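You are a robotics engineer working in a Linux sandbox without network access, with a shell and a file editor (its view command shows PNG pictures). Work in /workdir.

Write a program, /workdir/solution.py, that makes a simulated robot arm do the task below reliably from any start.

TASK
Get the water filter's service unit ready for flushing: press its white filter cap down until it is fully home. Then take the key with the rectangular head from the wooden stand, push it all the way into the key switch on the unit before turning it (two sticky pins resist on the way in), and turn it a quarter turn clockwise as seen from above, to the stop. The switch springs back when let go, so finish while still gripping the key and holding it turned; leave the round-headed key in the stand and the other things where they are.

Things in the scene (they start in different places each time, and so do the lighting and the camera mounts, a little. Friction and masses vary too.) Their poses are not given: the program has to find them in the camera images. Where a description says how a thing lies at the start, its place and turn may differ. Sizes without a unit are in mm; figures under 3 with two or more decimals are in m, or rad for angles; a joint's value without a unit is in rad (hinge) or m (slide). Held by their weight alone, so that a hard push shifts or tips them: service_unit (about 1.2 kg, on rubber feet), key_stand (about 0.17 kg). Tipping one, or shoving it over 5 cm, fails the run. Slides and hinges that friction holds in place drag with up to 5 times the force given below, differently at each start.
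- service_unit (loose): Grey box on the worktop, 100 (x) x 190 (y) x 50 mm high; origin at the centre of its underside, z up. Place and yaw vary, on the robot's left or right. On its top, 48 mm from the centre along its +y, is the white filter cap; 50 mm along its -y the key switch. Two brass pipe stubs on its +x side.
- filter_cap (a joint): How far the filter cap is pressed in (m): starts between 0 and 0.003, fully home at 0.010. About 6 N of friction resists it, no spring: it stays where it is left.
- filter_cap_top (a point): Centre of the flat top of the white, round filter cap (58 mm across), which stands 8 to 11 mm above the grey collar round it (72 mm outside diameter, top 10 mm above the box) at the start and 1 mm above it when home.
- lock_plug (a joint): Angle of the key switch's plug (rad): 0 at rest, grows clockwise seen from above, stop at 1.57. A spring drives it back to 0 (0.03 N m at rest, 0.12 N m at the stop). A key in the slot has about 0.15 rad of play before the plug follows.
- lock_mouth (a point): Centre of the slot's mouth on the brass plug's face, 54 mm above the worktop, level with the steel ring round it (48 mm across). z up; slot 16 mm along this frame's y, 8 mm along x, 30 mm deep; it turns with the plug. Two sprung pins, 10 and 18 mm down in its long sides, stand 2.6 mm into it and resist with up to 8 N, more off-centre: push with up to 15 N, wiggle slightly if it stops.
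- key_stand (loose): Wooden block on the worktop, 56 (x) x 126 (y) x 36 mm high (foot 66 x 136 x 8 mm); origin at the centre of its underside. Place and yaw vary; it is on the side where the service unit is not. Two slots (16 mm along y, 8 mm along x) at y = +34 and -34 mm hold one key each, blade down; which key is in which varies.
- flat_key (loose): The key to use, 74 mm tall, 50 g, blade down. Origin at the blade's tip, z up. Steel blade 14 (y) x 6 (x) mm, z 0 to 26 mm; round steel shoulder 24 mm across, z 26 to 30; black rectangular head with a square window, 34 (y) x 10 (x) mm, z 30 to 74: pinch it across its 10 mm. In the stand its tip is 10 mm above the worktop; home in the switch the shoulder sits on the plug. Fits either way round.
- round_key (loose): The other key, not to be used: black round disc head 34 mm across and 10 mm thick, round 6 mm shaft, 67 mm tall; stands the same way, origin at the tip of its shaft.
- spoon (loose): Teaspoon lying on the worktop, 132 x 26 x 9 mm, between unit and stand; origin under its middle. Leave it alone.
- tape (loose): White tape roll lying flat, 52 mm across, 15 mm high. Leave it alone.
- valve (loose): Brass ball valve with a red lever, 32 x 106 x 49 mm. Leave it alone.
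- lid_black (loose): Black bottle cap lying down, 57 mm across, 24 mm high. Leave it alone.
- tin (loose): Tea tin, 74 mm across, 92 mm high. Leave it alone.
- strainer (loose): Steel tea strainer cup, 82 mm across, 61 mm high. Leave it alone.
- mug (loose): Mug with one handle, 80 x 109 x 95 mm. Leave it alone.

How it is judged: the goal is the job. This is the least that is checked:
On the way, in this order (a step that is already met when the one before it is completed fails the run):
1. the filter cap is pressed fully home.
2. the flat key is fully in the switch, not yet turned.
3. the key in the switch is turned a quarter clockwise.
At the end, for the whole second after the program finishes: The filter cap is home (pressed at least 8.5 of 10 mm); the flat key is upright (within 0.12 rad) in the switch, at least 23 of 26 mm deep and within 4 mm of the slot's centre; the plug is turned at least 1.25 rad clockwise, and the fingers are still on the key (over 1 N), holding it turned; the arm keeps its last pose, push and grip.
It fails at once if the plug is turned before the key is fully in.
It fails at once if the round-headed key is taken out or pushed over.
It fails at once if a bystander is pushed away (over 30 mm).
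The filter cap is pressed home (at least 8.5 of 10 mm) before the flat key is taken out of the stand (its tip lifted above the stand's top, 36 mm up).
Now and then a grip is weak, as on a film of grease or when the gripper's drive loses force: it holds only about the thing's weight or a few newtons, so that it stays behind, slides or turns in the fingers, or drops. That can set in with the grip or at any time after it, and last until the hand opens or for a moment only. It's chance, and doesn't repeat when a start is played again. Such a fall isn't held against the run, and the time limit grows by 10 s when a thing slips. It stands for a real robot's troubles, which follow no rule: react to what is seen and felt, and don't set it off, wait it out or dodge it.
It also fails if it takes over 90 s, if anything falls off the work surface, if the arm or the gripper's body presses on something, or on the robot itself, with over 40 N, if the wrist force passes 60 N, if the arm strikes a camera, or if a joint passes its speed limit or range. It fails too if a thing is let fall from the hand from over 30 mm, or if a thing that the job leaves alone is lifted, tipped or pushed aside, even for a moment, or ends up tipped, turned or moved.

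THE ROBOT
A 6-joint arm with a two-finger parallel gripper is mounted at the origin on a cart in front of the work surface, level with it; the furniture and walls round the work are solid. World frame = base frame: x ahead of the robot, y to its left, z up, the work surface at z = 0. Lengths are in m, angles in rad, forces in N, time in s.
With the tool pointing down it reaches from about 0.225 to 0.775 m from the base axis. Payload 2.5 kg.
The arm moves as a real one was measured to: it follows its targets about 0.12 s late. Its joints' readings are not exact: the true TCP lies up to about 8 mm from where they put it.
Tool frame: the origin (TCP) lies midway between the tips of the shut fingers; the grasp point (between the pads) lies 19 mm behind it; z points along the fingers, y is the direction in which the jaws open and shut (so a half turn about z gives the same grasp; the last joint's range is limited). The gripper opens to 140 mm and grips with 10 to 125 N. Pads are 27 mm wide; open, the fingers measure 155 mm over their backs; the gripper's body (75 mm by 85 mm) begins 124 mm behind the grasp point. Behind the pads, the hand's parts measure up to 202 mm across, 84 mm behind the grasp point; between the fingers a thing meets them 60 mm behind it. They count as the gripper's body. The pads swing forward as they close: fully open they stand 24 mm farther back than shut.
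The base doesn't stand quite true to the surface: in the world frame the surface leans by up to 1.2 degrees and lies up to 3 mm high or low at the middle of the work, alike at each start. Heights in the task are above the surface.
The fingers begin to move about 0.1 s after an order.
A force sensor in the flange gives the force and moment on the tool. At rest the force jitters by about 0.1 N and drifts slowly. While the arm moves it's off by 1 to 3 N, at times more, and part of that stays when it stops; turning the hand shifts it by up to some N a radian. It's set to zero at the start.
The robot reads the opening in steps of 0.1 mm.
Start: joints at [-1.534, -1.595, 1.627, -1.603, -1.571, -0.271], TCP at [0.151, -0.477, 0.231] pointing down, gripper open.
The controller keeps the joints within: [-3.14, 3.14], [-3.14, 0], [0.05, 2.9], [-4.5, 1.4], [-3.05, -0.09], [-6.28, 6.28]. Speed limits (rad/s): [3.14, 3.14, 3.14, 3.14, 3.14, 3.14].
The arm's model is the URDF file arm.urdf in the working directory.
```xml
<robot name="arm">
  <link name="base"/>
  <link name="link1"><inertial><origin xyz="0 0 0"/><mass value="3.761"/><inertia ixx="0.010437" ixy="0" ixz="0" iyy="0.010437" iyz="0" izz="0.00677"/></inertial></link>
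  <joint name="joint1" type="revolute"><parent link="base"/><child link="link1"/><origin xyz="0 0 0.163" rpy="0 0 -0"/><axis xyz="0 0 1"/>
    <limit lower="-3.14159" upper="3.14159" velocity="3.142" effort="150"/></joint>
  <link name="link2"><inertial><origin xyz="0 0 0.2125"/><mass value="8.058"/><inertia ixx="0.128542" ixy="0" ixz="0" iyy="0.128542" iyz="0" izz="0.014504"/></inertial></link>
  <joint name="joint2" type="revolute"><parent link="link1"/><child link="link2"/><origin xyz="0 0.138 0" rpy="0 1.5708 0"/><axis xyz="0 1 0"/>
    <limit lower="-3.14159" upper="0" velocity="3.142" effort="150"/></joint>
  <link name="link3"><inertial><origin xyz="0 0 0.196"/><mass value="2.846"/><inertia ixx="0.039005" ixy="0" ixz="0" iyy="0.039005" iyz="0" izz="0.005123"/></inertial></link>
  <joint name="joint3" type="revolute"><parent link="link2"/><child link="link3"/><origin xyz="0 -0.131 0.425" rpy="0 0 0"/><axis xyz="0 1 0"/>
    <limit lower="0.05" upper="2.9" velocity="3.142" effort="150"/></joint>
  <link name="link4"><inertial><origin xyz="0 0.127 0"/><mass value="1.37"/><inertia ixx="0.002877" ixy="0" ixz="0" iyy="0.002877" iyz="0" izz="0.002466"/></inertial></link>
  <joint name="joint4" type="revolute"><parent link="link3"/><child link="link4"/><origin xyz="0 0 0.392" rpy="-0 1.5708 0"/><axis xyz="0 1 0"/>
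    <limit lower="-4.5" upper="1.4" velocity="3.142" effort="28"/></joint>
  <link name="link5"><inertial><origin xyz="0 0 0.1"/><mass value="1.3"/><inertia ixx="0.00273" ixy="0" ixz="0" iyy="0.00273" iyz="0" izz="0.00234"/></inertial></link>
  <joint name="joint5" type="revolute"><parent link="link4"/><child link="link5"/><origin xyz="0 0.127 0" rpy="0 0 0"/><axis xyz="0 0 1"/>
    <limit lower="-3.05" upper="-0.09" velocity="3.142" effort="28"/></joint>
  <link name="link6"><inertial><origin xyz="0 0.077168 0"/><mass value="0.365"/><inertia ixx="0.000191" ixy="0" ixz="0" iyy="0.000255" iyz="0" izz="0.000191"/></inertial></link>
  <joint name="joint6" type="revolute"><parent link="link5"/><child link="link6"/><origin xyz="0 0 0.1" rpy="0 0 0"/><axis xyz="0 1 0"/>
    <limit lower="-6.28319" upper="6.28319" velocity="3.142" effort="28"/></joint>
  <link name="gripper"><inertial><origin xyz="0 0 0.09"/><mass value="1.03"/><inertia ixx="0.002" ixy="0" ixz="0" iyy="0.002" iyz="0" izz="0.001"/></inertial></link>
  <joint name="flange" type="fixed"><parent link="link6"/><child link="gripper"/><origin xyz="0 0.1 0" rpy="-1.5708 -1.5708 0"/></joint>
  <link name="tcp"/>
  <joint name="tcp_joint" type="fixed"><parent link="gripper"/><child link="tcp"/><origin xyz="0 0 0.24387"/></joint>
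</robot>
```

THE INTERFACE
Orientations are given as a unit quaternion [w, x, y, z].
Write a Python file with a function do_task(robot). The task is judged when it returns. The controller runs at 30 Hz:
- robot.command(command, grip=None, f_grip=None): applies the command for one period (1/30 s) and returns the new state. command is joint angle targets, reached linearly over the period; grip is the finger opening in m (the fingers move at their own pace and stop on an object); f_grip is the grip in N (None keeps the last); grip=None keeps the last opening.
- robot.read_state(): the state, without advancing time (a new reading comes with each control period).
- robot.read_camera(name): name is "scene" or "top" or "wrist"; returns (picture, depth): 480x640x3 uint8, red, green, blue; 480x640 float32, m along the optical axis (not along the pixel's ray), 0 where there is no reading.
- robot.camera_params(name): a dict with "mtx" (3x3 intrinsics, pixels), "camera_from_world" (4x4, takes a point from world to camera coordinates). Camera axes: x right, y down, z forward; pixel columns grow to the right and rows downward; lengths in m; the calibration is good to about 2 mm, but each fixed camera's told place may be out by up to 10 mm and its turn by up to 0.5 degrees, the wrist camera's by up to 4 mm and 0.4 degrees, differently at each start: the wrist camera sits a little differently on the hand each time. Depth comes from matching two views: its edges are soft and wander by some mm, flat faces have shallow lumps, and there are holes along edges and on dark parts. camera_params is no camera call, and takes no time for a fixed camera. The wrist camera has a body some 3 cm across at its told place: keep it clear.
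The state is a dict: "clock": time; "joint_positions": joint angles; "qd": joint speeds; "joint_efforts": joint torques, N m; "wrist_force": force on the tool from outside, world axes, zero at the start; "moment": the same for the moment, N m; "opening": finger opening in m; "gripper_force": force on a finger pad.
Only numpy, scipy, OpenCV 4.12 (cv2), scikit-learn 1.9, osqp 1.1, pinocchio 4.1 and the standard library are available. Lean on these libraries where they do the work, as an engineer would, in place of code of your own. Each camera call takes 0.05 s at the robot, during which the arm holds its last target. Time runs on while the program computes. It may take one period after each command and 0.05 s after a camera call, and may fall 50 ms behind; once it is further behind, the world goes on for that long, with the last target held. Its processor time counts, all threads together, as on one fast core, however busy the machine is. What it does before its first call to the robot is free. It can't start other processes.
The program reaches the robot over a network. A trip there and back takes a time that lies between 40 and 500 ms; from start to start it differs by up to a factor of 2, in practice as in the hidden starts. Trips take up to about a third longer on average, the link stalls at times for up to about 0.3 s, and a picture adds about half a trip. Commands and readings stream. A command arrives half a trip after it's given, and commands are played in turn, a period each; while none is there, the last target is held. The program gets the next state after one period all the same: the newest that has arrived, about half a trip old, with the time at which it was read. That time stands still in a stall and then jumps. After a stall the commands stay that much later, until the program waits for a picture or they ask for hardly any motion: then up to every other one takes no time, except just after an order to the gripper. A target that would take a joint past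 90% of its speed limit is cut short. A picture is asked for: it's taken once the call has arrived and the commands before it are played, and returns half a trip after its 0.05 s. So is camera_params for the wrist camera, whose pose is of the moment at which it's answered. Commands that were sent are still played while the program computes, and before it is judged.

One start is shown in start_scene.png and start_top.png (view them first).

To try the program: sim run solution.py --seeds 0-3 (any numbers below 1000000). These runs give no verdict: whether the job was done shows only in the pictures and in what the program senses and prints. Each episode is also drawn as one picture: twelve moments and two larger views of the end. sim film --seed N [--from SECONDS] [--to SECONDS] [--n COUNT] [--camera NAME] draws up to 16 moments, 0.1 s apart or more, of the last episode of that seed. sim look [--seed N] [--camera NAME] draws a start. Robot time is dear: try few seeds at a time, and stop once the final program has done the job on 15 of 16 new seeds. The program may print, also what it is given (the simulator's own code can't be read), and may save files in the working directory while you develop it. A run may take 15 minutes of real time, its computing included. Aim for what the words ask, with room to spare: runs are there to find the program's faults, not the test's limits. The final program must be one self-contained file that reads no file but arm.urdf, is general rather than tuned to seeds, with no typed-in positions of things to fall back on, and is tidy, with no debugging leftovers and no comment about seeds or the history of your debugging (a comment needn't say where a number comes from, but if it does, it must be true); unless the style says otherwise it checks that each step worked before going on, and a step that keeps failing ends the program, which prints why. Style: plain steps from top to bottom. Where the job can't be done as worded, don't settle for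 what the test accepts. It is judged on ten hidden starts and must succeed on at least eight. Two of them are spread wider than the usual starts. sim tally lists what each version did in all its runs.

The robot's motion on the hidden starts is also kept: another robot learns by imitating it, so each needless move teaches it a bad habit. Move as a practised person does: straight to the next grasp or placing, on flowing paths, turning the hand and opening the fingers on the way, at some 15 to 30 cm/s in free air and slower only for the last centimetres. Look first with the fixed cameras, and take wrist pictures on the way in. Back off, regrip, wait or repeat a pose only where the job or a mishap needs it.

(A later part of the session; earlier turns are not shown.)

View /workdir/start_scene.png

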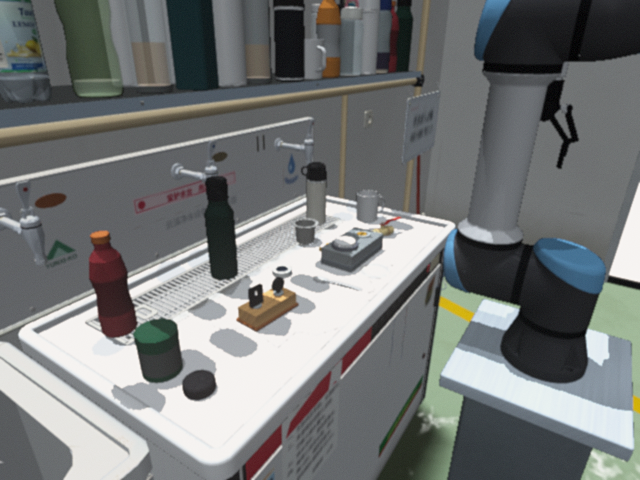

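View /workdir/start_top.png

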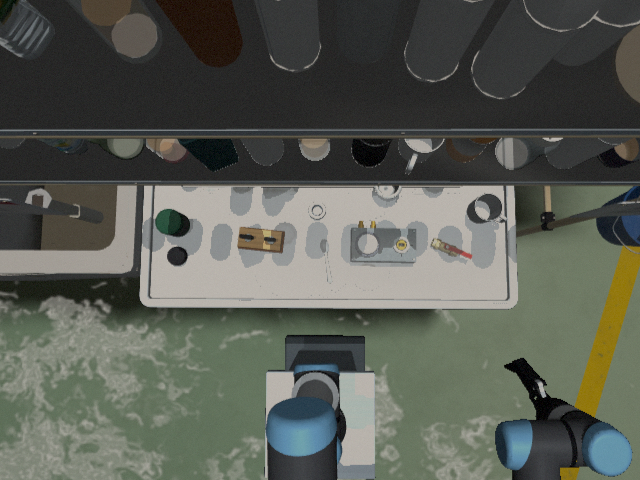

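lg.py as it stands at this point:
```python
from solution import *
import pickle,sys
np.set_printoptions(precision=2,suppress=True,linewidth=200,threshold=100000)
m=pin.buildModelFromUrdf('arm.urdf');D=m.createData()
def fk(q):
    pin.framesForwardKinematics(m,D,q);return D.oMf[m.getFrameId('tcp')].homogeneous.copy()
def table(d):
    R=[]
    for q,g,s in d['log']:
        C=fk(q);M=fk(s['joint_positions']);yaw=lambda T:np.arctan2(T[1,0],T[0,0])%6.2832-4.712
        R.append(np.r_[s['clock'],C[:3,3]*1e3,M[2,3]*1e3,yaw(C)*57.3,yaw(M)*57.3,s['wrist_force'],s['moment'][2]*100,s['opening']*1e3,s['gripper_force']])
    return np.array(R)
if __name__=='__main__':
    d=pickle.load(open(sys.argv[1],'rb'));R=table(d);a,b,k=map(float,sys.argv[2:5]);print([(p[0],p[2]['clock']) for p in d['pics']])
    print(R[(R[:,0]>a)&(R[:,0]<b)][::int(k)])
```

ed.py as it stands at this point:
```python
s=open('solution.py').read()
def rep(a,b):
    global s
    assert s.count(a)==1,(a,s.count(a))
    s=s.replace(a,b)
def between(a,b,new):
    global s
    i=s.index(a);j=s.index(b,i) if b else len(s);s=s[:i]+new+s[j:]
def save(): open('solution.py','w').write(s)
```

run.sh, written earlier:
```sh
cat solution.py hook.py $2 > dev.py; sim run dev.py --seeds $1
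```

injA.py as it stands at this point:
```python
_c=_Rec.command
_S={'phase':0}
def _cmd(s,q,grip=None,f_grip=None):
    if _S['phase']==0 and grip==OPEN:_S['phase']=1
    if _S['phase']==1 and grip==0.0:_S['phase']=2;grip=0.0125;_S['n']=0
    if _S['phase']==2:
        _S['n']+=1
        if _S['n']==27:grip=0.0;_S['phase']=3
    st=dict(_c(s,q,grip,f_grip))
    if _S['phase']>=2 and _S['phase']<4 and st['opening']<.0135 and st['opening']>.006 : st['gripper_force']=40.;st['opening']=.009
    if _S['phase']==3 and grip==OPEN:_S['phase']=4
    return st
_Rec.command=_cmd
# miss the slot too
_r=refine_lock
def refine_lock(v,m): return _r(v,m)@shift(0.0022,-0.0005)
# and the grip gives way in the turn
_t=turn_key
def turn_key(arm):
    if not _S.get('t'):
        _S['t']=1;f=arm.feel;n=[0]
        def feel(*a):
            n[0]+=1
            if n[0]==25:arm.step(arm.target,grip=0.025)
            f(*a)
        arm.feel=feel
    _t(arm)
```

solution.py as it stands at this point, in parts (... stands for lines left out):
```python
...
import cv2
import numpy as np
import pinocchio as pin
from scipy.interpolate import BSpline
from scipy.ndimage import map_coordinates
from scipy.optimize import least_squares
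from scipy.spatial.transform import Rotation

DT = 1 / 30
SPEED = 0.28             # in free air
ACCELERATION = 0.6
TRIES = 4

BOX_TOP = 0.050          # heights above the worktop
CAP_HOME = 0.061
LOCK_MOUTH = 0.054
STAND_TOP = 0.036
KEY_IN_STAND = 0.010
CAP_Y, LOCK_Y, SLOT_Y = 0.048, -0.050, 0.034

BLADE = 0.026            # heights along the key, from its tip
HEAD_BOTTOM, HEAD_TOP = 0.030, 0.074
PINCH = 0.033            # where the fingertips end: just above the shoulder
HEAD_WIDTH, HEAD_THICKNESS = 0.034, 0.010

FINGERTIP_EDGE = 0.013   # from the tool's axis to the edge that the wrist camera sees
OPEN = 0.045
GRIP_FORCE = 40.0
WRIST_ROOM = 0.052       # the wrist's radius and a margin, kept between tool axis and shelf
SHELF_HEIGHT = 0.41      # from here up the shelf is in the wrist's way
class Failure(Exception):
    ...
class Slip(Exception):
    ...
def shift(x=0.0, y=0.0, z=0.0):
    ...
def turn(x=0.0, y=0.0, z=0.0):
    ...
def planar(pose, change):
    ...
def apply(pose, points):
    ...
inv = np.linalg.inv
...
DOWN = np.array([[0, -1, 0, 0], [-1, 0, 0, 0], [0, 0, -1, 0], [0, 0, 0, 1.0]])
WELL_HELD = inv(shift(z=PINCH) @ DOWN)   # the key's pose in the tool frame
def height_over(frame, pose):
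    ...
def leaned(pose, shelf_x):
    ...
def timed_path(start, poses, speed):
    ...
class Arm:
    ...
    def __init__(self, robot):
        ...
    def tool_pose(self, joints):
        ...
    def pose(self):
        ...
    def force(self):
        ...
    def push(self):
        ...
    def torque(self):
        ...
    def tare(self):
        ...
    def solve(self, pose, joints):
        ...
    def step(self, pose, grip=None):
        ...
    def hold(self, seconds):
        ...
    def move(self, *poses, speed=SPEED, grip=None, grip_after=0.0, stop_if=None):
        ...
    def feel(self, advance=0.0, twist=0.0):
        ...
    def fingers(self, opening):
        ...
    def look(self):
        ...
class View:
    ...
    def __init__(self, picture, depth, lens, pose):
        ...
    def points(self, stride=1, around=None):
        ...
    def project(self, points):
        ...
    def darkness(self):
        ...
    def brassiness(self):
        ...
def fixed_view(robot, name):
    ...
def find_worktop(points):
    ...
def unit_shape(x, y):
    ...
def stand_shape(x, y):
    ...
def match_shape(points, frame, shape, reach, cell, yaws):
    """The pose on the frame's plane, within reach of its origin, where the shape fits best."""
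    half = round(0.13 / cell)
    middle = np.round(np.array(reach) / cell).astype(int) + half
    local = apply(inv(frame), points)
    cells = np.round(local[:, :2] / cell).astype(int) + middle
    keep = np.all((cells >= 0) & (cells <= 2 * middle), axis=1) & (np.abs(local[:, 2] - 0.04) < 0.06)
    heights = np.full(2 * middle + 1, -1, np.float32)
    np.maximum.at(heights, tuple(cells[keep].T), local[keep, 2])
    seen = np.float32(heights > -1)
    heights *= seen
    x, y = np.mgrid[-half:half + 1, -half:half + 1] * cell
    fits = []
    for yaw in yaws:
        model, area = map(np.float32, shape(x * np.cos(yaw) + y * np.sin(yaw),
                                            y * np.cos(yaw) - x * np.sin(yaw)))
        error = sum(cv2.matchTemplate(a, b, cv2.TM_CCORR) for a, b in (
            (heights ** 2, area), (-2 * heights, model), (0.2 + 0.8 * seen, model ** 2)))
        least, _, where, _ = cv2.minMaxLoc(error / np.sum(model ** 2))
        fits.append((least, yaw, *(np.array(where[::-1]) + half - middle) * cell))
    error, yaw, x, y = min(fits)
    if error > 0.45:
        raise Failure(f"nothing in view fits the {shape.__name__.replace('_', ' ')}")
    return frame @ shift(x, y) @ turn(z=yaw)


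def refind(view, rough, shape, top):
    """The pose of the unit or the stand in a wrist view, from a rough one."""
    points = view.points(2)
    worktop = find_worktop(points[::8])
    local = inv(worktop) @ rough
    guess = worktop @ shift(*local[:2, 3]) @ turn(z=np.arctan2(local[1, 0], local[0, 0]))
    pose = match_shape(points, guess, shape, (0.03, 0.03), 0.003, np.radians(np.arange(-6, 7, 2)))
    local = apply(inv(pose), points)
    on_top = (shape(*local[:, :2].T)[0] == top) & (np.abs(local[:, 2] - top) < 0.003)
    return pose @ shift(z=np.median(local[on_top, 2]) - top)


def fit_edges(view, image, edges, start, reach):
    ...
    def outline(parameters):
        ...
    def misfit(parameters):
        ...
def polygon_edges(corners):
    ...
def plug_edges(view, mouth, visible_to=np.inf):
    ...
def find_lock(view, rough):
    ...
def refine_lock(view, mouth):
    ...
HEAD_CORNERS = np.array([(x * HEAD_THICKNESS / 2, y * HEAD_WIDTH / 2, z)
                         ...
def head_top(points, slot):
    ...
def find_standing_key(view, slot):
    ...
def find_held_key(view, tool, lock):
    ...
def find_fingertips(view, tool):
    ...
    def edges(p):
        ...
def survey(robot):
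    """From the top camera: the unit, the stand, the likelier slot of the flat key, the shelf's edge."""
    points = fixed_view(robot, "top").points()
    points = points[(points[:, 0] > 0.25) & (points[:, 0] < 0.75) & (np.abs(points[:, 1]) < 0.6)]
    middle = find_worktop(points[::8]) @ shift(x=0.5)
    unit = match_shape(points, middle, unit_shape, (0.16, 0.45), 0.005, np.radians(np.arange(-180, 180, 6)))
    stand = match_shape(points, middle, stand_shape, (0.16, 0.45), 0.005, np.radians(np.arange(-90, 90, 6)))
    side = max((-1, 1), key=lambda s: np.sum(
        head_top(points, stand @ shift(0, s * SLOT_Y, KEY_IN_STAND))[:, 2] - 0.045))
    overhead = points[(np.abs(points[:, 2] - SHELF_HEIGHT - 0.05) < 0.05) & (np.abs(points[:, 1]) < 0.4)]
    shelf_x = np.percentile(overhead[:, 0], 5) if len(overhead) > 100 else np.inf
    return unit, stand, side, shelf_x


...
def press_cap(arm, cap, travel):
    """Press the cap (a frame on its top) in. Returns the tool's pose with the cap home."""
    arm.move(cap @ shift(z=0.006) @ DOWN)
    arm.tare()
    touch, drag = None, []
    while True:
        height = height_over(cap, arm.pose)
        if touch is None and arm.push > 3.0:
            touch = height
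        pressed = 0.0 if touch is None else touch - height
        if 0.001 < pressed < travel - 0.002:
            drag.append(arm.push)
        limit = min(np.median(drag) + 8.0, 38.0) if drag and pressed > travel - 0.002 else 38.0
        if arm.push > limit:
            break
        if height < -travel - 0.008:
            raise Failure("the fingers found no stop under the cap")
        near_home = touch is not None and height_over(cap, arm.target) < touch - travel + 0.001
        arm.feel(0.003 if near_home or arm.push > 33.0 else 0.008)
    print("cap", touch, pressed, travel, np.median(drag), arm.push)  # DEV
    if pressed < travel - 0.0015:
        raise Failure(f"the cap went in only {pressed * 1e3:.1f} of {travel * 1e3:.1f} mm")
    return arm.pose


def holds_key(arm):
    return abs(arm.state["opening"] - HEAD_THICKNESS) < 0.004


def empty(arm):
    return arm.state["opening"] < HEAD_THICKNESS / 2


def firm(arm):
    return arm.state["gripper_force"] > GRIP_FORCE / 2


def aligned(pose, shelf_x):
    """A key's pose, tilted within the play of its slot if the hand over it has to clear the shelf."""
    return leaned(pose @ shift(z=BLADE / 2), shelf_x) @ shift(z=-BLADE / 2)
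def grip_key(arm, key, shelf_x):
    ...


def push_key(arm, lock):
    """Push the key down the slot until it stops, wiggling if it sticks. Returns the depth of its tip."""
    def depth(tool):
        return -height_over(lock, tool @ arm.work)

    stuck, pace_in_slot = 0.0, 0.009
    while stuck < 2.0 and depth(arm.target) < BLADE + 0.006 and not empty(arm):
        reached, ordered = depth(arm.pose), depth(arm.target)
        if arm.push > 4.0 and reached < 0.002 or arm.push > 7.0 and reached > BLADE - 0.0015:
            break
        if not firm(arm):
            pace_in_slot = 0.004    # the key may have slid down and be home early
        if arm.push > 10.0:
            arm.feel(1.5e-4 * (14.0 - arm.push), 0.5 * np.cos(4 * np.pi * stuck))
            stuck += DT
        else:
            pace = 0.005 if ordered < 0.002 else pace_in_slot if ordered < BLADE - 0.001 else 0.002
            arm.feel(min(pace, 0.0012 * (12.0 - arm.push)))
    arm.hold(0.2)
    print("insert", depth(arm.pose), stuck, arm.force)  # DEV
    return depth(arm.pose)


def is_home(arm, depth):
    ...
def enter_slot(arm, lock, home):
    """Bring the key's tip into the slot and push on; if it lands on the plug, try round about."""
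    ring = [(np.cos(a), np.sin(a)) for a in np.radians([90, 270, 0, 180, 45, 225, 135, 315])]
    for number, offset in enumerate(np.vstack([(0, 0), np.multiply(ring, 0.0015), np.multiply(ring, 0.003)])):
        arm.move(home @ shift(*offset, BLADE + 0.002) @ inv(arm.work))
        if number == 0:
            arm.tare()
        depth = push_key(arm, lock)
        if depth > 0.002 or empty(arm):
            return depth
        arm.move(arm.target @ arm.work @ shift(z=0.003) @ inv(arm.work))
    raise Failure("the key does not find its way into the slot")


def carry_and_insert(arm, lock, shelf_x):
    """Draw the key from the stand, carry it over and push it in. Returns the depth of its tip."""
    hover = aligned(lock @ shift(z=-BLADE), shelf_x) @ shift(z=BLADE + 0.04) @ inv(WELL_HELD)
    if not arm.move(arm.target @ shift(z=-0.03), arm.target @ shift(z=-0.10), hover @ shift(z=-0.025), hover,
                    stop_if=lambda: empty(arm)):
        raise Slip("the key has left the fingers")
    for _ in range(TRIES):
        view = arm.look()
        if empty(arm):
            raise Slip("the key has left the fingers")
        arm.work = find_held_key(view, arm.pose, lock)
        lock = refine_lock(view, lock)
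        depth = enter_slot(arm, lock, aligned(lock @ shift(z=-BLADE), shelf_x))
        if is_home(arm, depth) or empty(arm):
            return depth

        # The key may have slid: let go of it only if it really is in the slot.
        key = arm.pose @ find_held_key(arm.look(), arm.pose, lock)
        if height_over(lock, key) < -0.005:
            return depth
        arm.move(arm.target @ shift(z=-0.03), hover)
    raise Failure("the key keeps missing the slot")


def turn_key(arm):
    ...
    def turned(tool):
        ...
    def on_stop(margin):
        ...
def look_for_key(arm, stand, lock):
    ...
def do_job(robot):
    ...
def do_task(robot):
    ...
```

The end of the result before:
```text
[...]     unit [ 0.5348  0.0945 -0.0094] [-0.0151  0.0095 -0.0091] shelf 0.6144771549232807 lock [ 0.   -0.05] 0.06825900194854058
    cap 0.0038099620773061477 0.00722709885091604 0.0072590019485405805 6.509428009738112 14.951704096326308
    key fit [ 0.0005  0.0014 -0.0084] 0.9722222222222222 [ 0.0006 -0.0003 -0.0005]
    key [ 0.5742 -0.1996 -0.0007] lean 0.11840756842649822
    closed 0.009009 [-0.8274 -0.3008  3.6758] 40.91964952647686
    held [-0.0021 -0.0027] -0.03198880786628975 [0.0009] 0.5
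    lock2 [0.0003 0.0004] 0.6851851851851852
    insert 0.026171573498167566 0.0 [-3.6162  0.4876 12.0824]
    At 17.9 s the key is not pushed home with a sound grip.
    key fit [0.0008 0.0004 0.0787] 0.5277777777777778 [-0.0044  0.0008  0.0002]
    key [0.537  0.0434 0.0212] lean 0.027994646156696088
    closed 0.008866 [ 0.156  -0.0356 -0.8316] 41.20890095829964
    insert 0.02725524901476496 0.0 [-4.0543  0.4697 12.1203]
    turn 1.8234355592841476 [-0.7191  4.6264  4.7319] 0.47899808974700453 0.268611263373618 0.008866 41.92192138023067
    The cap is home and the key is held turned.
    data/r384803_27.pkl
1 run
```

```bash
cd /workdir; python lg.py data/r305282_25.pkl 24.3 27 3 | cut -c1-110;python lg.py data/r144291_26.pkl 23.5 27 3 | cut -c1-110; sim film --seed 54 --from 9.5 --to 13 --n 8 --camera scene
```

View /workdir/pics/part_54_0.png

```text
[('top', 0.2667), ('wrist', 4.0667), ('wrist', 9.65), ('wrist', 13.2), ('wrist', 18.8083), ('wrist', 24.3417),
[[ 24.38 445.22  83.57  54.83  54.77  -0.56  -0.56  -0.04  -0.15   0.18   0.2   45.05   0.  ]
 [ 24.48 445.23  83.56  55.07  54.77  -0.56  -0.56   0.01   0.05   0.85   0.51  45.05   0.  ]
 [ 24.57 445.23  83.56  55.26  54.83  -0.56  -0.56  -0.24   0.3    0.04  -0.59  45.05   0.  ]
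 [ 24.67 445.23  83.56  55.26  55.    -0.56  -0.56  -0.21   0.1    0.68   0.35  45.05   0.  ]
 [ 24.77 445.23  83.56  55.26  55.19  -0.56  -0.56  -0.27   0.09   0.16   0.01  45.05   0.  ]
 [ 24.87 445.23  83.56  55.26  55.26  -0.56  -0.56  -0.1    0.23   0.01  -0.28  28.89   0.  ]
 [ 24.97 445.23  83.56  55.26  55.32  -0.56  -0.56   0.72   0.24  -0.18  -0.54   8.87  40.9 ]
 [ 25.07 445.23  83.56  55.2   55.32  -0.56  -0.56   1.08   0.13  -0.19  -0.09   8.87  40.92]
 [ 25.17 445.23  83.57  55.    55.34  -0.56  -0.56   1.94   0.2   -0.86  -1.38   8.87  41.1 ]
 [ 25.27 445.25  83.57  54.8   55.34  -0.56  -0.56   2.42  -0.17   0.06  -1.42   9.87   3.28]
 [ 25.38 445.27  83.57  54.6   55.2   -0.56  -0.56   1.81  -0.21   0.18  -0.61  10.01   2.52]
 [ 25.48 445.27  83.57  54.4   55.    -0.56  -0.56   1.75  -0.25   0.14  -1.    10.01   2.47]
 [ 25.57 445.28  83.57  54.2   54.8   -0.56  -0.56   1.67  -0.48   0.12  -1.08  10.01   2.4 ]
 [ 25.68 445.28  83.57  54.    54.59  -0.56  -0.56   1.65  -0.52   0.05  -1.09  10.01   2.36]
 [ 25.77 445.28  83.57  53.8   54.4   -0.56  -0.56   1.55  -0.08  -0.01  -0.54  10.01   2.32]
 [ 25.88 445.29  83.57  53.6   54.19  -0.56  -0.56   1.59  -0.17   0.11  -0.85  10.01   2.29]
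 [ 25.98 445.29  83.57  53.4   53.99  -0.56  -0.56   1.61  -0.74  -0.03  -1.59  10.01   2.26]
 [ 26.07 445.29  83.57  53.2   53.81  -0.56  -0.56   1.59  -0.59  -0.17  -0.77  10.01   2.23]
 [ 26.17 445.3   83.57  53.    53.6   -0.56  -0.56   1.23  -0.68   0.57  -0.88  10.01   2.37]
 [ 26.27 445.3   83.57  52.79  53.43  -0.56  -0.56   0.73  -0.45   2.22  -1.    10.01   3.08]
 [ 26.37 445.3   83.57  52.59  53.35  -0.56  -0.56  -0.04  -0.75   4.83   0.59  10.01   4.62]
 [ 26.47 445.29  83.57  52.4   53.27  -0.56  -0.56  -1.14  -0.56   7.81   0.65  10.01   4.76]
 [ 26.57 445.29  83.57  52.33  53.2   -0.56  -0.56  -2.46  -0.91  10.88   0.97  10.01   6.41]
 [ 26.68 445.29  83.57  52.33  53.15  -0.56  -0.56  -3.     0.02  12.92   0.92  10.44   7.29]
 [ 26.77 445.29  83.57  52.33  53.13  -0.56  -0.56  -2.53  -0.41  13.35   0.88  10.58   7.54]
 [ 26.88 445.29  83.57  52.33  53.13  -0.56  -0.56  -2.85  -0.63  13.68   1.11  10.58   7.59]
 [ 26.98 445.29  83.57  52.33  53.03  -0.56  -0.56  -1.65  -0.88   8.09   0.91  20.31   3.97]]
[('top', 0.4167), ('wrist', 4.6667), ('wrist', 11.3583), ('wrist', 17.4), ('wrist', 23.6083), ('wrist', 27.816
[[ 23.64 442.79 180.5   67.15  67.16  -5.34  -5.34  -0.42  -0.45  -0.35  -1.13  45.05   0.  ]
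 [ 23.73 442.79 180.38  67.09  67.16  -5.34  -5.34  -0.47  -0.24  -0.31  -0.93  45.05   0.  ]
 [ 23.82 442.8  179.96  66.86  67.16  -5.31  -5.34  -0.66  -0.16  -0.01  -1.13  45.05   0.  ]
 [ 23.94 442.82 179.17  66.38  67.13  -5.26  -5.35  -0.77  -0.81  -0.14  -0.63  45.05   0.  ]
 [ 24.03 442.84 178.29  65.77  67.    -5.21  -5.35  -0.38  -0.84  -0.23  -0.65  45.05   0.  ]
 [ 24.11 442.86 177.71  65.19  66.72  -5.18  -5.35  -1.09  -1.08  -0.42  -1.08  45.05   0.  ]
 [ 24.24 442.84 177.51  63.74  66.12  -5.16  -5.29  -0.36  -0.06   0.03  -0.95  45.05   0.  ]
 [ 24.34 442.8  177.52  60.1   65.7   -5.16  -5.21  -1.17   0.04  -0.24  -1.56  45.05   0.  ]
 [ 24.44 442.76 177.54  57.14  65.18  -5.16  -5.17  -0.03   0.19   0.23  -0.03  45.05   0.  ]
 [ 24.53 442.75 177.55  56.63  64.    -5.16  -5.14  -0.32  -0.15   0.    -1.04  45.05   0.  ]
 [ 24.64 442.75 177.55  56.63  60.78  -5.16  -5.15  -0.73   0.74   0.74  -2.33  45.05   0.  ]
 [ 24.74 442.75 177.55  56.63  57.92  -5.16  -5.16  -1.     0.15   0.02  -2.57  45.05   0.  ]
 [ 24.84 442.75 177.55  56.63  56.85  -5.16  -5.16  -0.86   0.23   0.6   -2.59  40.9    0.  ]
 [ 24.93 442.75 177.55  56.63  56.67  -5.16  -5.16  -1.39  -0.19   1.06  -1.92  18.45   0.38]
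 [ 25.02 442.75 177.55  56.63  56.57  -5.16  -5.16  -1.09   0.02  -0.34  -2.03   8.87  41.12]
 [ 25.12 442.75 177.55  56.49  56.56  -5.16  -5.16  -1.43   0.17  -0.29  -2.29   8.87  41.12]
 [ 25.24 442.74 177.55  56.29  56.55  -5.16  -5.16  -1.04   0.3   -0.25  -2.06   9.44  20.27]
 [ 25.34 442.74 177.55  56.09  56.55  -5.16  -5.16  -1.51   0.35   0.08  -2.34   9.58  14.48]
 [ 25.44 442.74 177.55  55.89  56.45  -5.16  -5.16  -1.52   0.18   0.72  -1.87   9.58  14.38]
 [ 25.54 442.74 177.56  55.69  56.31  -5.16  -5.16  -1.79   0.44   1.7   -1.96   9.58  14.37]
 [ 25.64 442.73 177.56  55.49  56.12  -5.16  -5.16  -1.79   0.25   1.72  -1.73   9.58  14.37]
 [ 25.74 442.73 177.56  55.29  55.92  -5.16  -5.16  -1.34   0.48   1.98  -1.87   9.58  14.37]
 [ 25.83 442.73 177.56  55.09  55.73  -5.16  -5.16  -1.67   0.28   1.74  -2.46   9.58  14.37]
 [ 25.94 442.72 177.56  54.89  55.52  -5.16  -5.16  -1.68   0.5    2.05  -2.52   9.58  14.37]
 [ 26.04 442.72 177.56  54.69  55.32  -5.16  -5.16  -1.86   0.14   1.71  -2.95   9.58  14.37]
 [ 26.14 442.72 177.57  54.49  55.12  -5.16  -5.16  -2.3    0.42   2.02  -2.47   9.58  14.37]
 [ 26.24 442.71 177.57  54.29  54.92  -5.16  -5.16  -1.61   0.48   1.94  -1.26   9.58  14.37]
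 [ 26.26 442.71 177.57  54.09  54.89  -5.16  -5.16  -1.66   0.12   1.87  -1.58   9.58  14.37]
 [ 26.44 442.71 177.57  53.96  54.54  -5.16  -5.16  -1.93  -0.04   3.27  -1.83   9.72  14.77]
 [ 26.52 442.7  177.57  53.76  54.48  -5.16  -5.16  -2.59   0.17   5.09  -1.04   9.72  14.78]
 [ 26.64 442.69 177.57  53.63  54.41  -5.16  -5.16  -3.7   -0.38   8.38  -0.72   9.72  14.77]
 [ 26.73 442.69 177.57  53.63  54.35  -5.16  -5.16  -4.73  -0.55  10.97  -0.27   9.72  14.9 ]
 [ 26.84 442.69 177.57  53.63  54.29  -5.16  -5.16  -5.48  -0.23  13.87   0.2    9.87  14.95]
 [ 26.94 442.69 177.57  53.63  54.27  -5.16  -5.16  -5.74  -0.5   14.79   0.16   9.87  14.58]]
picture: /workdir/pics/part_1_54.png
```

```text
The path /workdir/pics/part_54_0.png does not exist. Please provide a valid path.
```

```bash
cd /workdir; python - <<'E'
from ed import *
rep("if drag and pressed > travel - 0.002 else","if drag and pressed > travel - 0.001 else")
rep("if pressed < travel - 0.0015:","if pressed < travel - 0.002:")
rep('''def firm(arm):
    return arm.state["gripper_force"] > GRIP_FORCE / 2''','''def firm(arm, share=0.25):
    return arm.state["gripper_force"] > share * GRIP_FORCE''')
rep('''        if not firm(arm):
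            pace''','''        if not firm(arm, 0.75):
            pace''')
rep("unit_shape, (0.16, 0.45)","unit_shape, (0.16, 0.48)");rep("stand_shape, (0.16, 0.45)","stand_shape, (0.16, 0.48)")
rep("    if error > 0.45:","    ERR.append(error)  # DEV\n    if error > 0.45:")
rep("DT = 1 / 30\n","ERR = []  # DEV\nDT = 1 / 30\n")
save()
E
cat > t3.py <<'E'
from lg import *
import solution as S,glob,io,contextlib
np.set_printoptions(precision=3)
for f in sorted(glob.glob('data/r*')):
    d=pickle.load(open(f,'rb'));S.ERR.clear()
    class R:
        def camera_params(s,n):return d['par'][n]
        def read_camera(s,n):return d['pics'][0][1]
    u,st,side,sh=survey(R());K=d['par']['wrist']['mtx']
    v=View(*d['pics'][1][1],K,d['poses'][1]);U=refind(v,u,unit_shape,BOX_TOP)
    v=View(*d['pics'][2][1],K,d['poses'][2]);St=refind(v,shift(*(U-u)[:3,3])@st,stand_shape,STAND_TOP)
    H=[head_top(v.points(),St@shift(0,s*SLOT_Y,.01)) for s in(side,-side)]
    print(f,np.array(S.ERR),[(len(h),round(float(np.percentile(h[:,2],60))*1e3,1)) for h in H if len(h)],round(np.arcsin(St[1,0])-np.arcsin(st[1,0]),3),round(np.arcsin(U[1,0])-np.arcsin(u[1,0]),3))
E
python t3.py
sed -i "s/_S\['n'\]==27/_S['n']==40/; s/shift(0.0022,-0.0005)/shift(0.0027,-0.0005)/" injA.py; sed -i '/# and the grip gives/,$d' injA.py
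bash run.sh 33 injA.py | grep -v 'drawn\|tips\|lock fit\|slide\|printed'
```

View /workdir/pics/part_1_54.png

```text
data/r117339_7.pkl [0.058 0.169 0.051 0.203] [(608, 73.4), (518, 64.6)] -0.035 0.0
data/r144291_26.pkl [0.06  0.157 0.044 0.216] [(538, 73.4), (434, 64.0)] -0.07 0.0
data/r17023_19.pkl [0.085 0.162 0.054 0.211] [(603, 73.5), (350, 62.7)] 0.0 0.0
data/r184126_23.pkl [0.055 0.184 0.054 0.151] [(548, 73.5), (414, 63.5)] -0.07 0.0
data/r19641_10.pkl [0.053 0.134 0.053 0.16 ] [(619, 73.5), (362, 62.4)] 0.0 -0.035
data/r226927_12.pkl [0.059 0.131 0.071 0.223] [(655, 73.8), (448, 64.1)] 0.035 0.035
data/r232365_22.pkl [0.062 0.192 0.055 0.16 ] [(649, 73.9), (374, 64.0)] -0.035 -0.035
data/r237995_24.pkl [0.053 0.2   0.06  0.182] [(498, 73.6), (453, 64.8)] 0.0 0.0
data/r2640_13.pkl [0.054 0.137 0.052 0.177] [(565, 73.6), (455, 64.9)] -0.07 0.0
data/r274616_20.pkl [0.061 0.179 0.062 0.159] [(447, 73.3), (536, 64.1)] 0.07 -0.035
data/r305282_25.pkl [0.08  0.16  0.054 0.186] [(465, 73.6), (525, 65.0)] 0.035 0.0
data/r35948_9.pkl [0.055 0.154 0.055 0.219] [(594, 73.5), (417, 63.9)] 0.105 0.035
data/r384803_27.pkl [0.072 0.212 0.068 0.186] [(745, 73.5), (517, 64.0)] 0.035 -0.07
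data/r38728_8.pkl [0.063 0.155 0.056 0.18 ] [(573, 73.7), (431, 65.0)] -0.035 0.0
data/r387963_16.pkl [0.08  0.165 0.071 0.172] [(588, 73.6), (406, 63.5)] -0.105 0.0
data/r398913_15.pkl [0.055 0.179 0.05  0.182] [(621, 73.4), (350, 64.3)] 0.035 0.0
data/r518935_18.pkl [0.067 0.127 0.067 0.174] [(567, 73.8), (394, 64.6)] 0.035 0.035
data/r570872_21.pkl [0.062 0.14  0.071 0.206] [(623, 73.6), (335, 64.2)] -0.035 0.035
data/r588149_17.pkl [0.053 0.218 0.067 0.18 ] [(582, 73.8), (502, 65.1)] 0.0 0.0
data/r84635_14.pkl [0.056 0.137 0.048 0.222] [(609, 73.6), (566, 64.4)] 0.0 -0.035
data/r89953_6.pkl [0.069 0.232 0.055 0.178] [(570, 73.7), (352, 64.5)] -0.035 -0.035
data/r92047_11.pkl [0.054 0.154 0.059 0.163] [(629, 73.6), (531, 64.8)] 0.07 -0.035
seed 33: ran (32.83 s, 0.27 s of it while the program computed)
  peaks (forces smoothed over 0.04 s; joint_speed as a share of its limit): {'wrist_N': 33.19, 'joint_speed': 0.3}
    unit [ 0.4821  0.1035 -0.0063] [-0.0029 -0.0015 -0.0093] shelf 0.6173734604789826 lock [-0.   -0.05] 0.07098484688006385
    cap 0.0013148923052170441 0.010105301565532292 0.009984846880063847 11.237497000547352 20.311544390654245
    key fit [-0.0001  0.0014  0.0305] 0.8611111111111112 [ 0.0003  0.0001 -0.0004]
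    key [ 0.5579 -0.2173 -0.001 ] lean 0.0
    closed 0.009 [ 0.0569 -0.5795  0.183 ] 40.0
    At 12.9 s the key has left the fingers.
    key fit [-0.0001  0.0007  0.028 ] 0.8333333333333334 [ 0.0002  0.0003 -0.0004]
    key [ 0.5579 -0.2171 -0.0005] lean 0.0
    closed 0.009009 [-0.1909  0.0869  1.8885] 39.78814333677292
    held [0.0005 0.0007] 0.0009395380999913842 [0.0014] 0.25
    lock2 [0.0005 0.0009] 0.7592592592592593
    insert 0.0025860301206275527 0.0 [-5.0625  0.4541  7.6934]
    held [-0.0002  0.0007] -0.0022231617917632712 [0.0003] 0.5
    held [0.0007 0.0007] -0.0032248210021895256 [0.0018] 0.6666666666666666
    lock2 [-0.0024  0.0003] 0.7592592592592593
    insert 0.0031477657440005177 0.0 [-6.4667  0.6354  4.8983]
    held [-0.0004  0.0007] -0.005294690800563615 [0.0012] 0.5
    held [0.0006 0.0007] -0.0001400767001775475 [0.0015] 0.5
    lock2 [-0.0024  0.0004] 0.7777777777777778
    insert 0.00253880420712279 0.0 [-4.9534  0.4982  8.2522]
    held [0.0003 0.0007] 0.004410754530837612 [0.0014] 0.5
    held [0.0006 0.0004] -0.004463829914249445 [0.0021] 0.5833333333333334
    lock2 [-0.0023  0.0005] 0.7962962962962963
    insert 0.002307858789824077 0.0 [-4.3521 -0.2845  7.7925]
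    held [0.0002 0.0004] 0.0016320850532367604 [0.001] 0.5
    Gave up: the key keeps missing the slot.
    data/r38033_28.pkl
1 run
```

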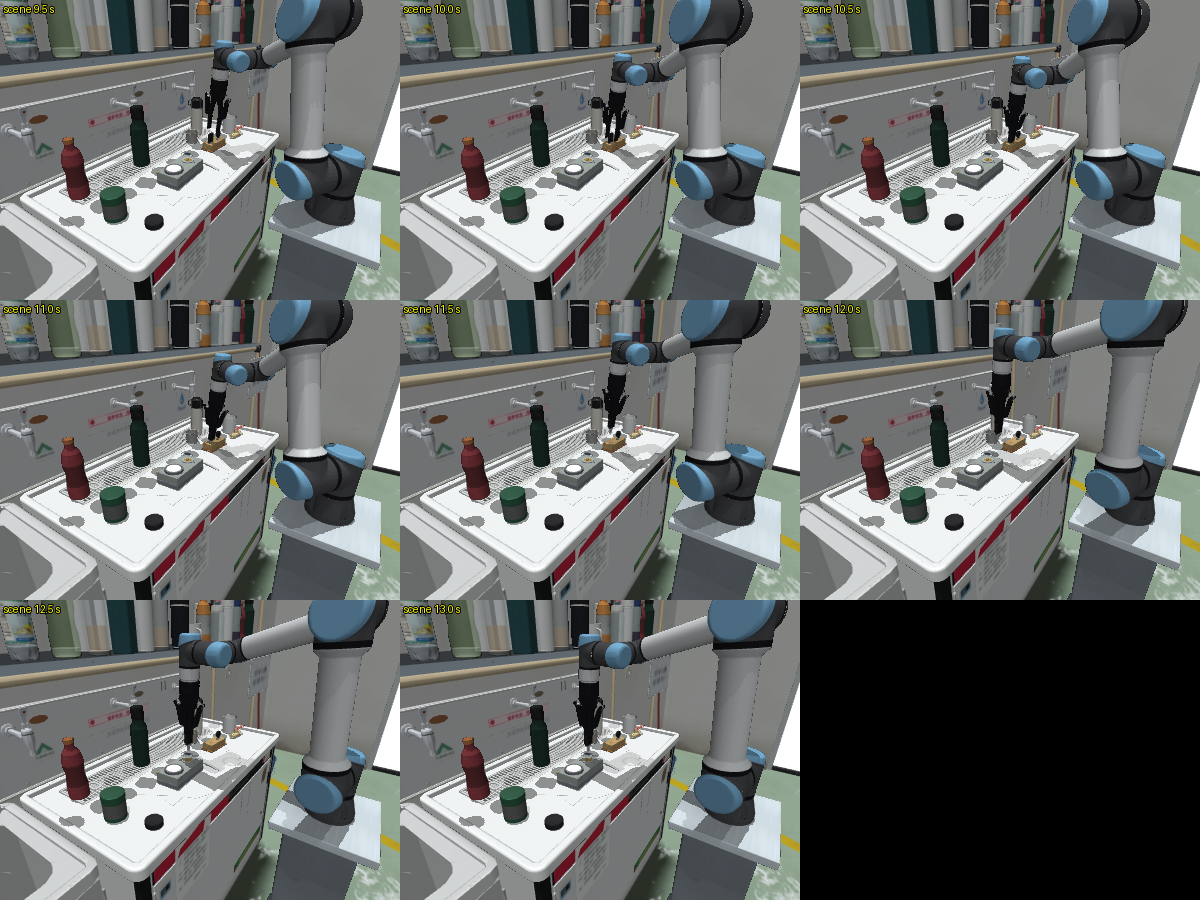

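```bash
cd /workdir; python - <<'E'
from ed import *
between("    stuck, pace_in_slot","    arm.hold(0.2)",'''    stuck, deepest, pace_in_slot = 0.0, -np.inf, 0.009
    while stuck < 1.5 and depth(arm.target) < BLADE + 0.006 and not empty(arm):
        reached, ordered = depth(arm.pose), depth(arm.target)
        if arm.push > 7.0 and reached > BLADE - 0.0015:
            break
        stuck += DT
        if reached > deepest + 0.0005:
            stuck, deepest = 0.0, reached
        if not firm(arm, 0.75):
            pace_in_slot = 0.004    # the key may have slid down and be home early
        if reached < ENTERED and arm.push > 3.0:
            arm.feel(1.5e-4 * (9.0 - arm.push))
        elif arm.push > 10.0:
            arm.feel(1.5e-4 * (14.0 - arm.push), twist=0.5 * np.cos(4 * np.pi * stuck))
        else:
            pace = 0.005 if ordered < 0.002 else pace_in_slot if ordered < BLADE - 0.001 else 0.002
            arm.feel(min(pace, 0.0012 * (12.0 - arm.push)))
''')
rep("HEAD_WIDTH, HEAD_THICKNESS =","ENTERED = 0.005          # with this much of it in the slot the blade is past the mouth\nHEAD_WIDTH, HEAD_THICKNESS =")
rep("if depth > 0.002 or empty(arm)","if depth > ENTERED or empty(arm)")
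rep("if height_over(lock, key) < -0.005:","if height_over(lock, key) < -ENTERED:")
rep("arm.work @ shift(z=0.003) @ inv(arm.work))","arm.work @ shift(z=max(depth, 0) + 0.003) @ inv(arm.work))")
rep("np.arange(-6, 7, 2)","np.arange(-10, 11, 2.5)")
between("    ring = [","        arm.move(home @ shift(*offset",'''    for number, offset in enumerate(0.003 * np.array([(0, 0), (0, 1), (0, -1), (1, 0), (-1, 0),
                                                      (1, 1), (-1, -1), (1, -1), (-1, 1)])):
''')
save()
E
cat > injB.py <<'E'
_r=refine_lock
def refine_lock(v,m): return _r(v,m)@shift(0.0027,-0.0042)
E
bash run.sh 34 injB.py | grep -v 'drawn\|tips\|lock fit\|slide\|printed'
```

```text
seed 34: ran (26.58 s, 0.25 s of it while the program computed)
  peaks (forces smoothed over 0.04 s; joint_speed as a share of its limit): {'wrist_N': 33.44, 'joint_speed': 0.35}
    unit [ 0.4554 -0.2051 -0.009 ] [ 0.0004  0.0149 -0.0082] shelf 0.6148038320301752 lock [ 0.   -0.05] 0.07065134469753354
    cap 0.00024859073040692237 0.009802300258340793 0.009651344697533537 10.032145862025736 18.70325285687891
    key fit [ 0.      0.0005 -0.0127] 0.9166666666666666 [-0.0008  0.0017 -0.0004]
    key [0.5093 0.1019 0.0033] lean 0.0
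    closed 0.009009 [ 0.1821 -0.3414  1.6533] 39.48000602424145
    held [0.0001 0.0009] 0.004073741379731641 [0.0004] 0.5833333333333334
    lock2 [0.0001 0.0001] 0.7592592592592593
    insert 0.0012510371639857104 1.5000000000000013 [-0.7654 -0.4283  9.6468]
    insert 0.026414336251602562 0.16666666666666666 [-3.341   2.9778 12.3148]
    turn 1.8234071189739642 [0.8131 1.681  4.8795] 0.3598995294916003 0.14383121438279908 0.009009 39.77269523515133
    The cap is home and the key is held turned.
    data/r209770_29.pkl
1 run
```

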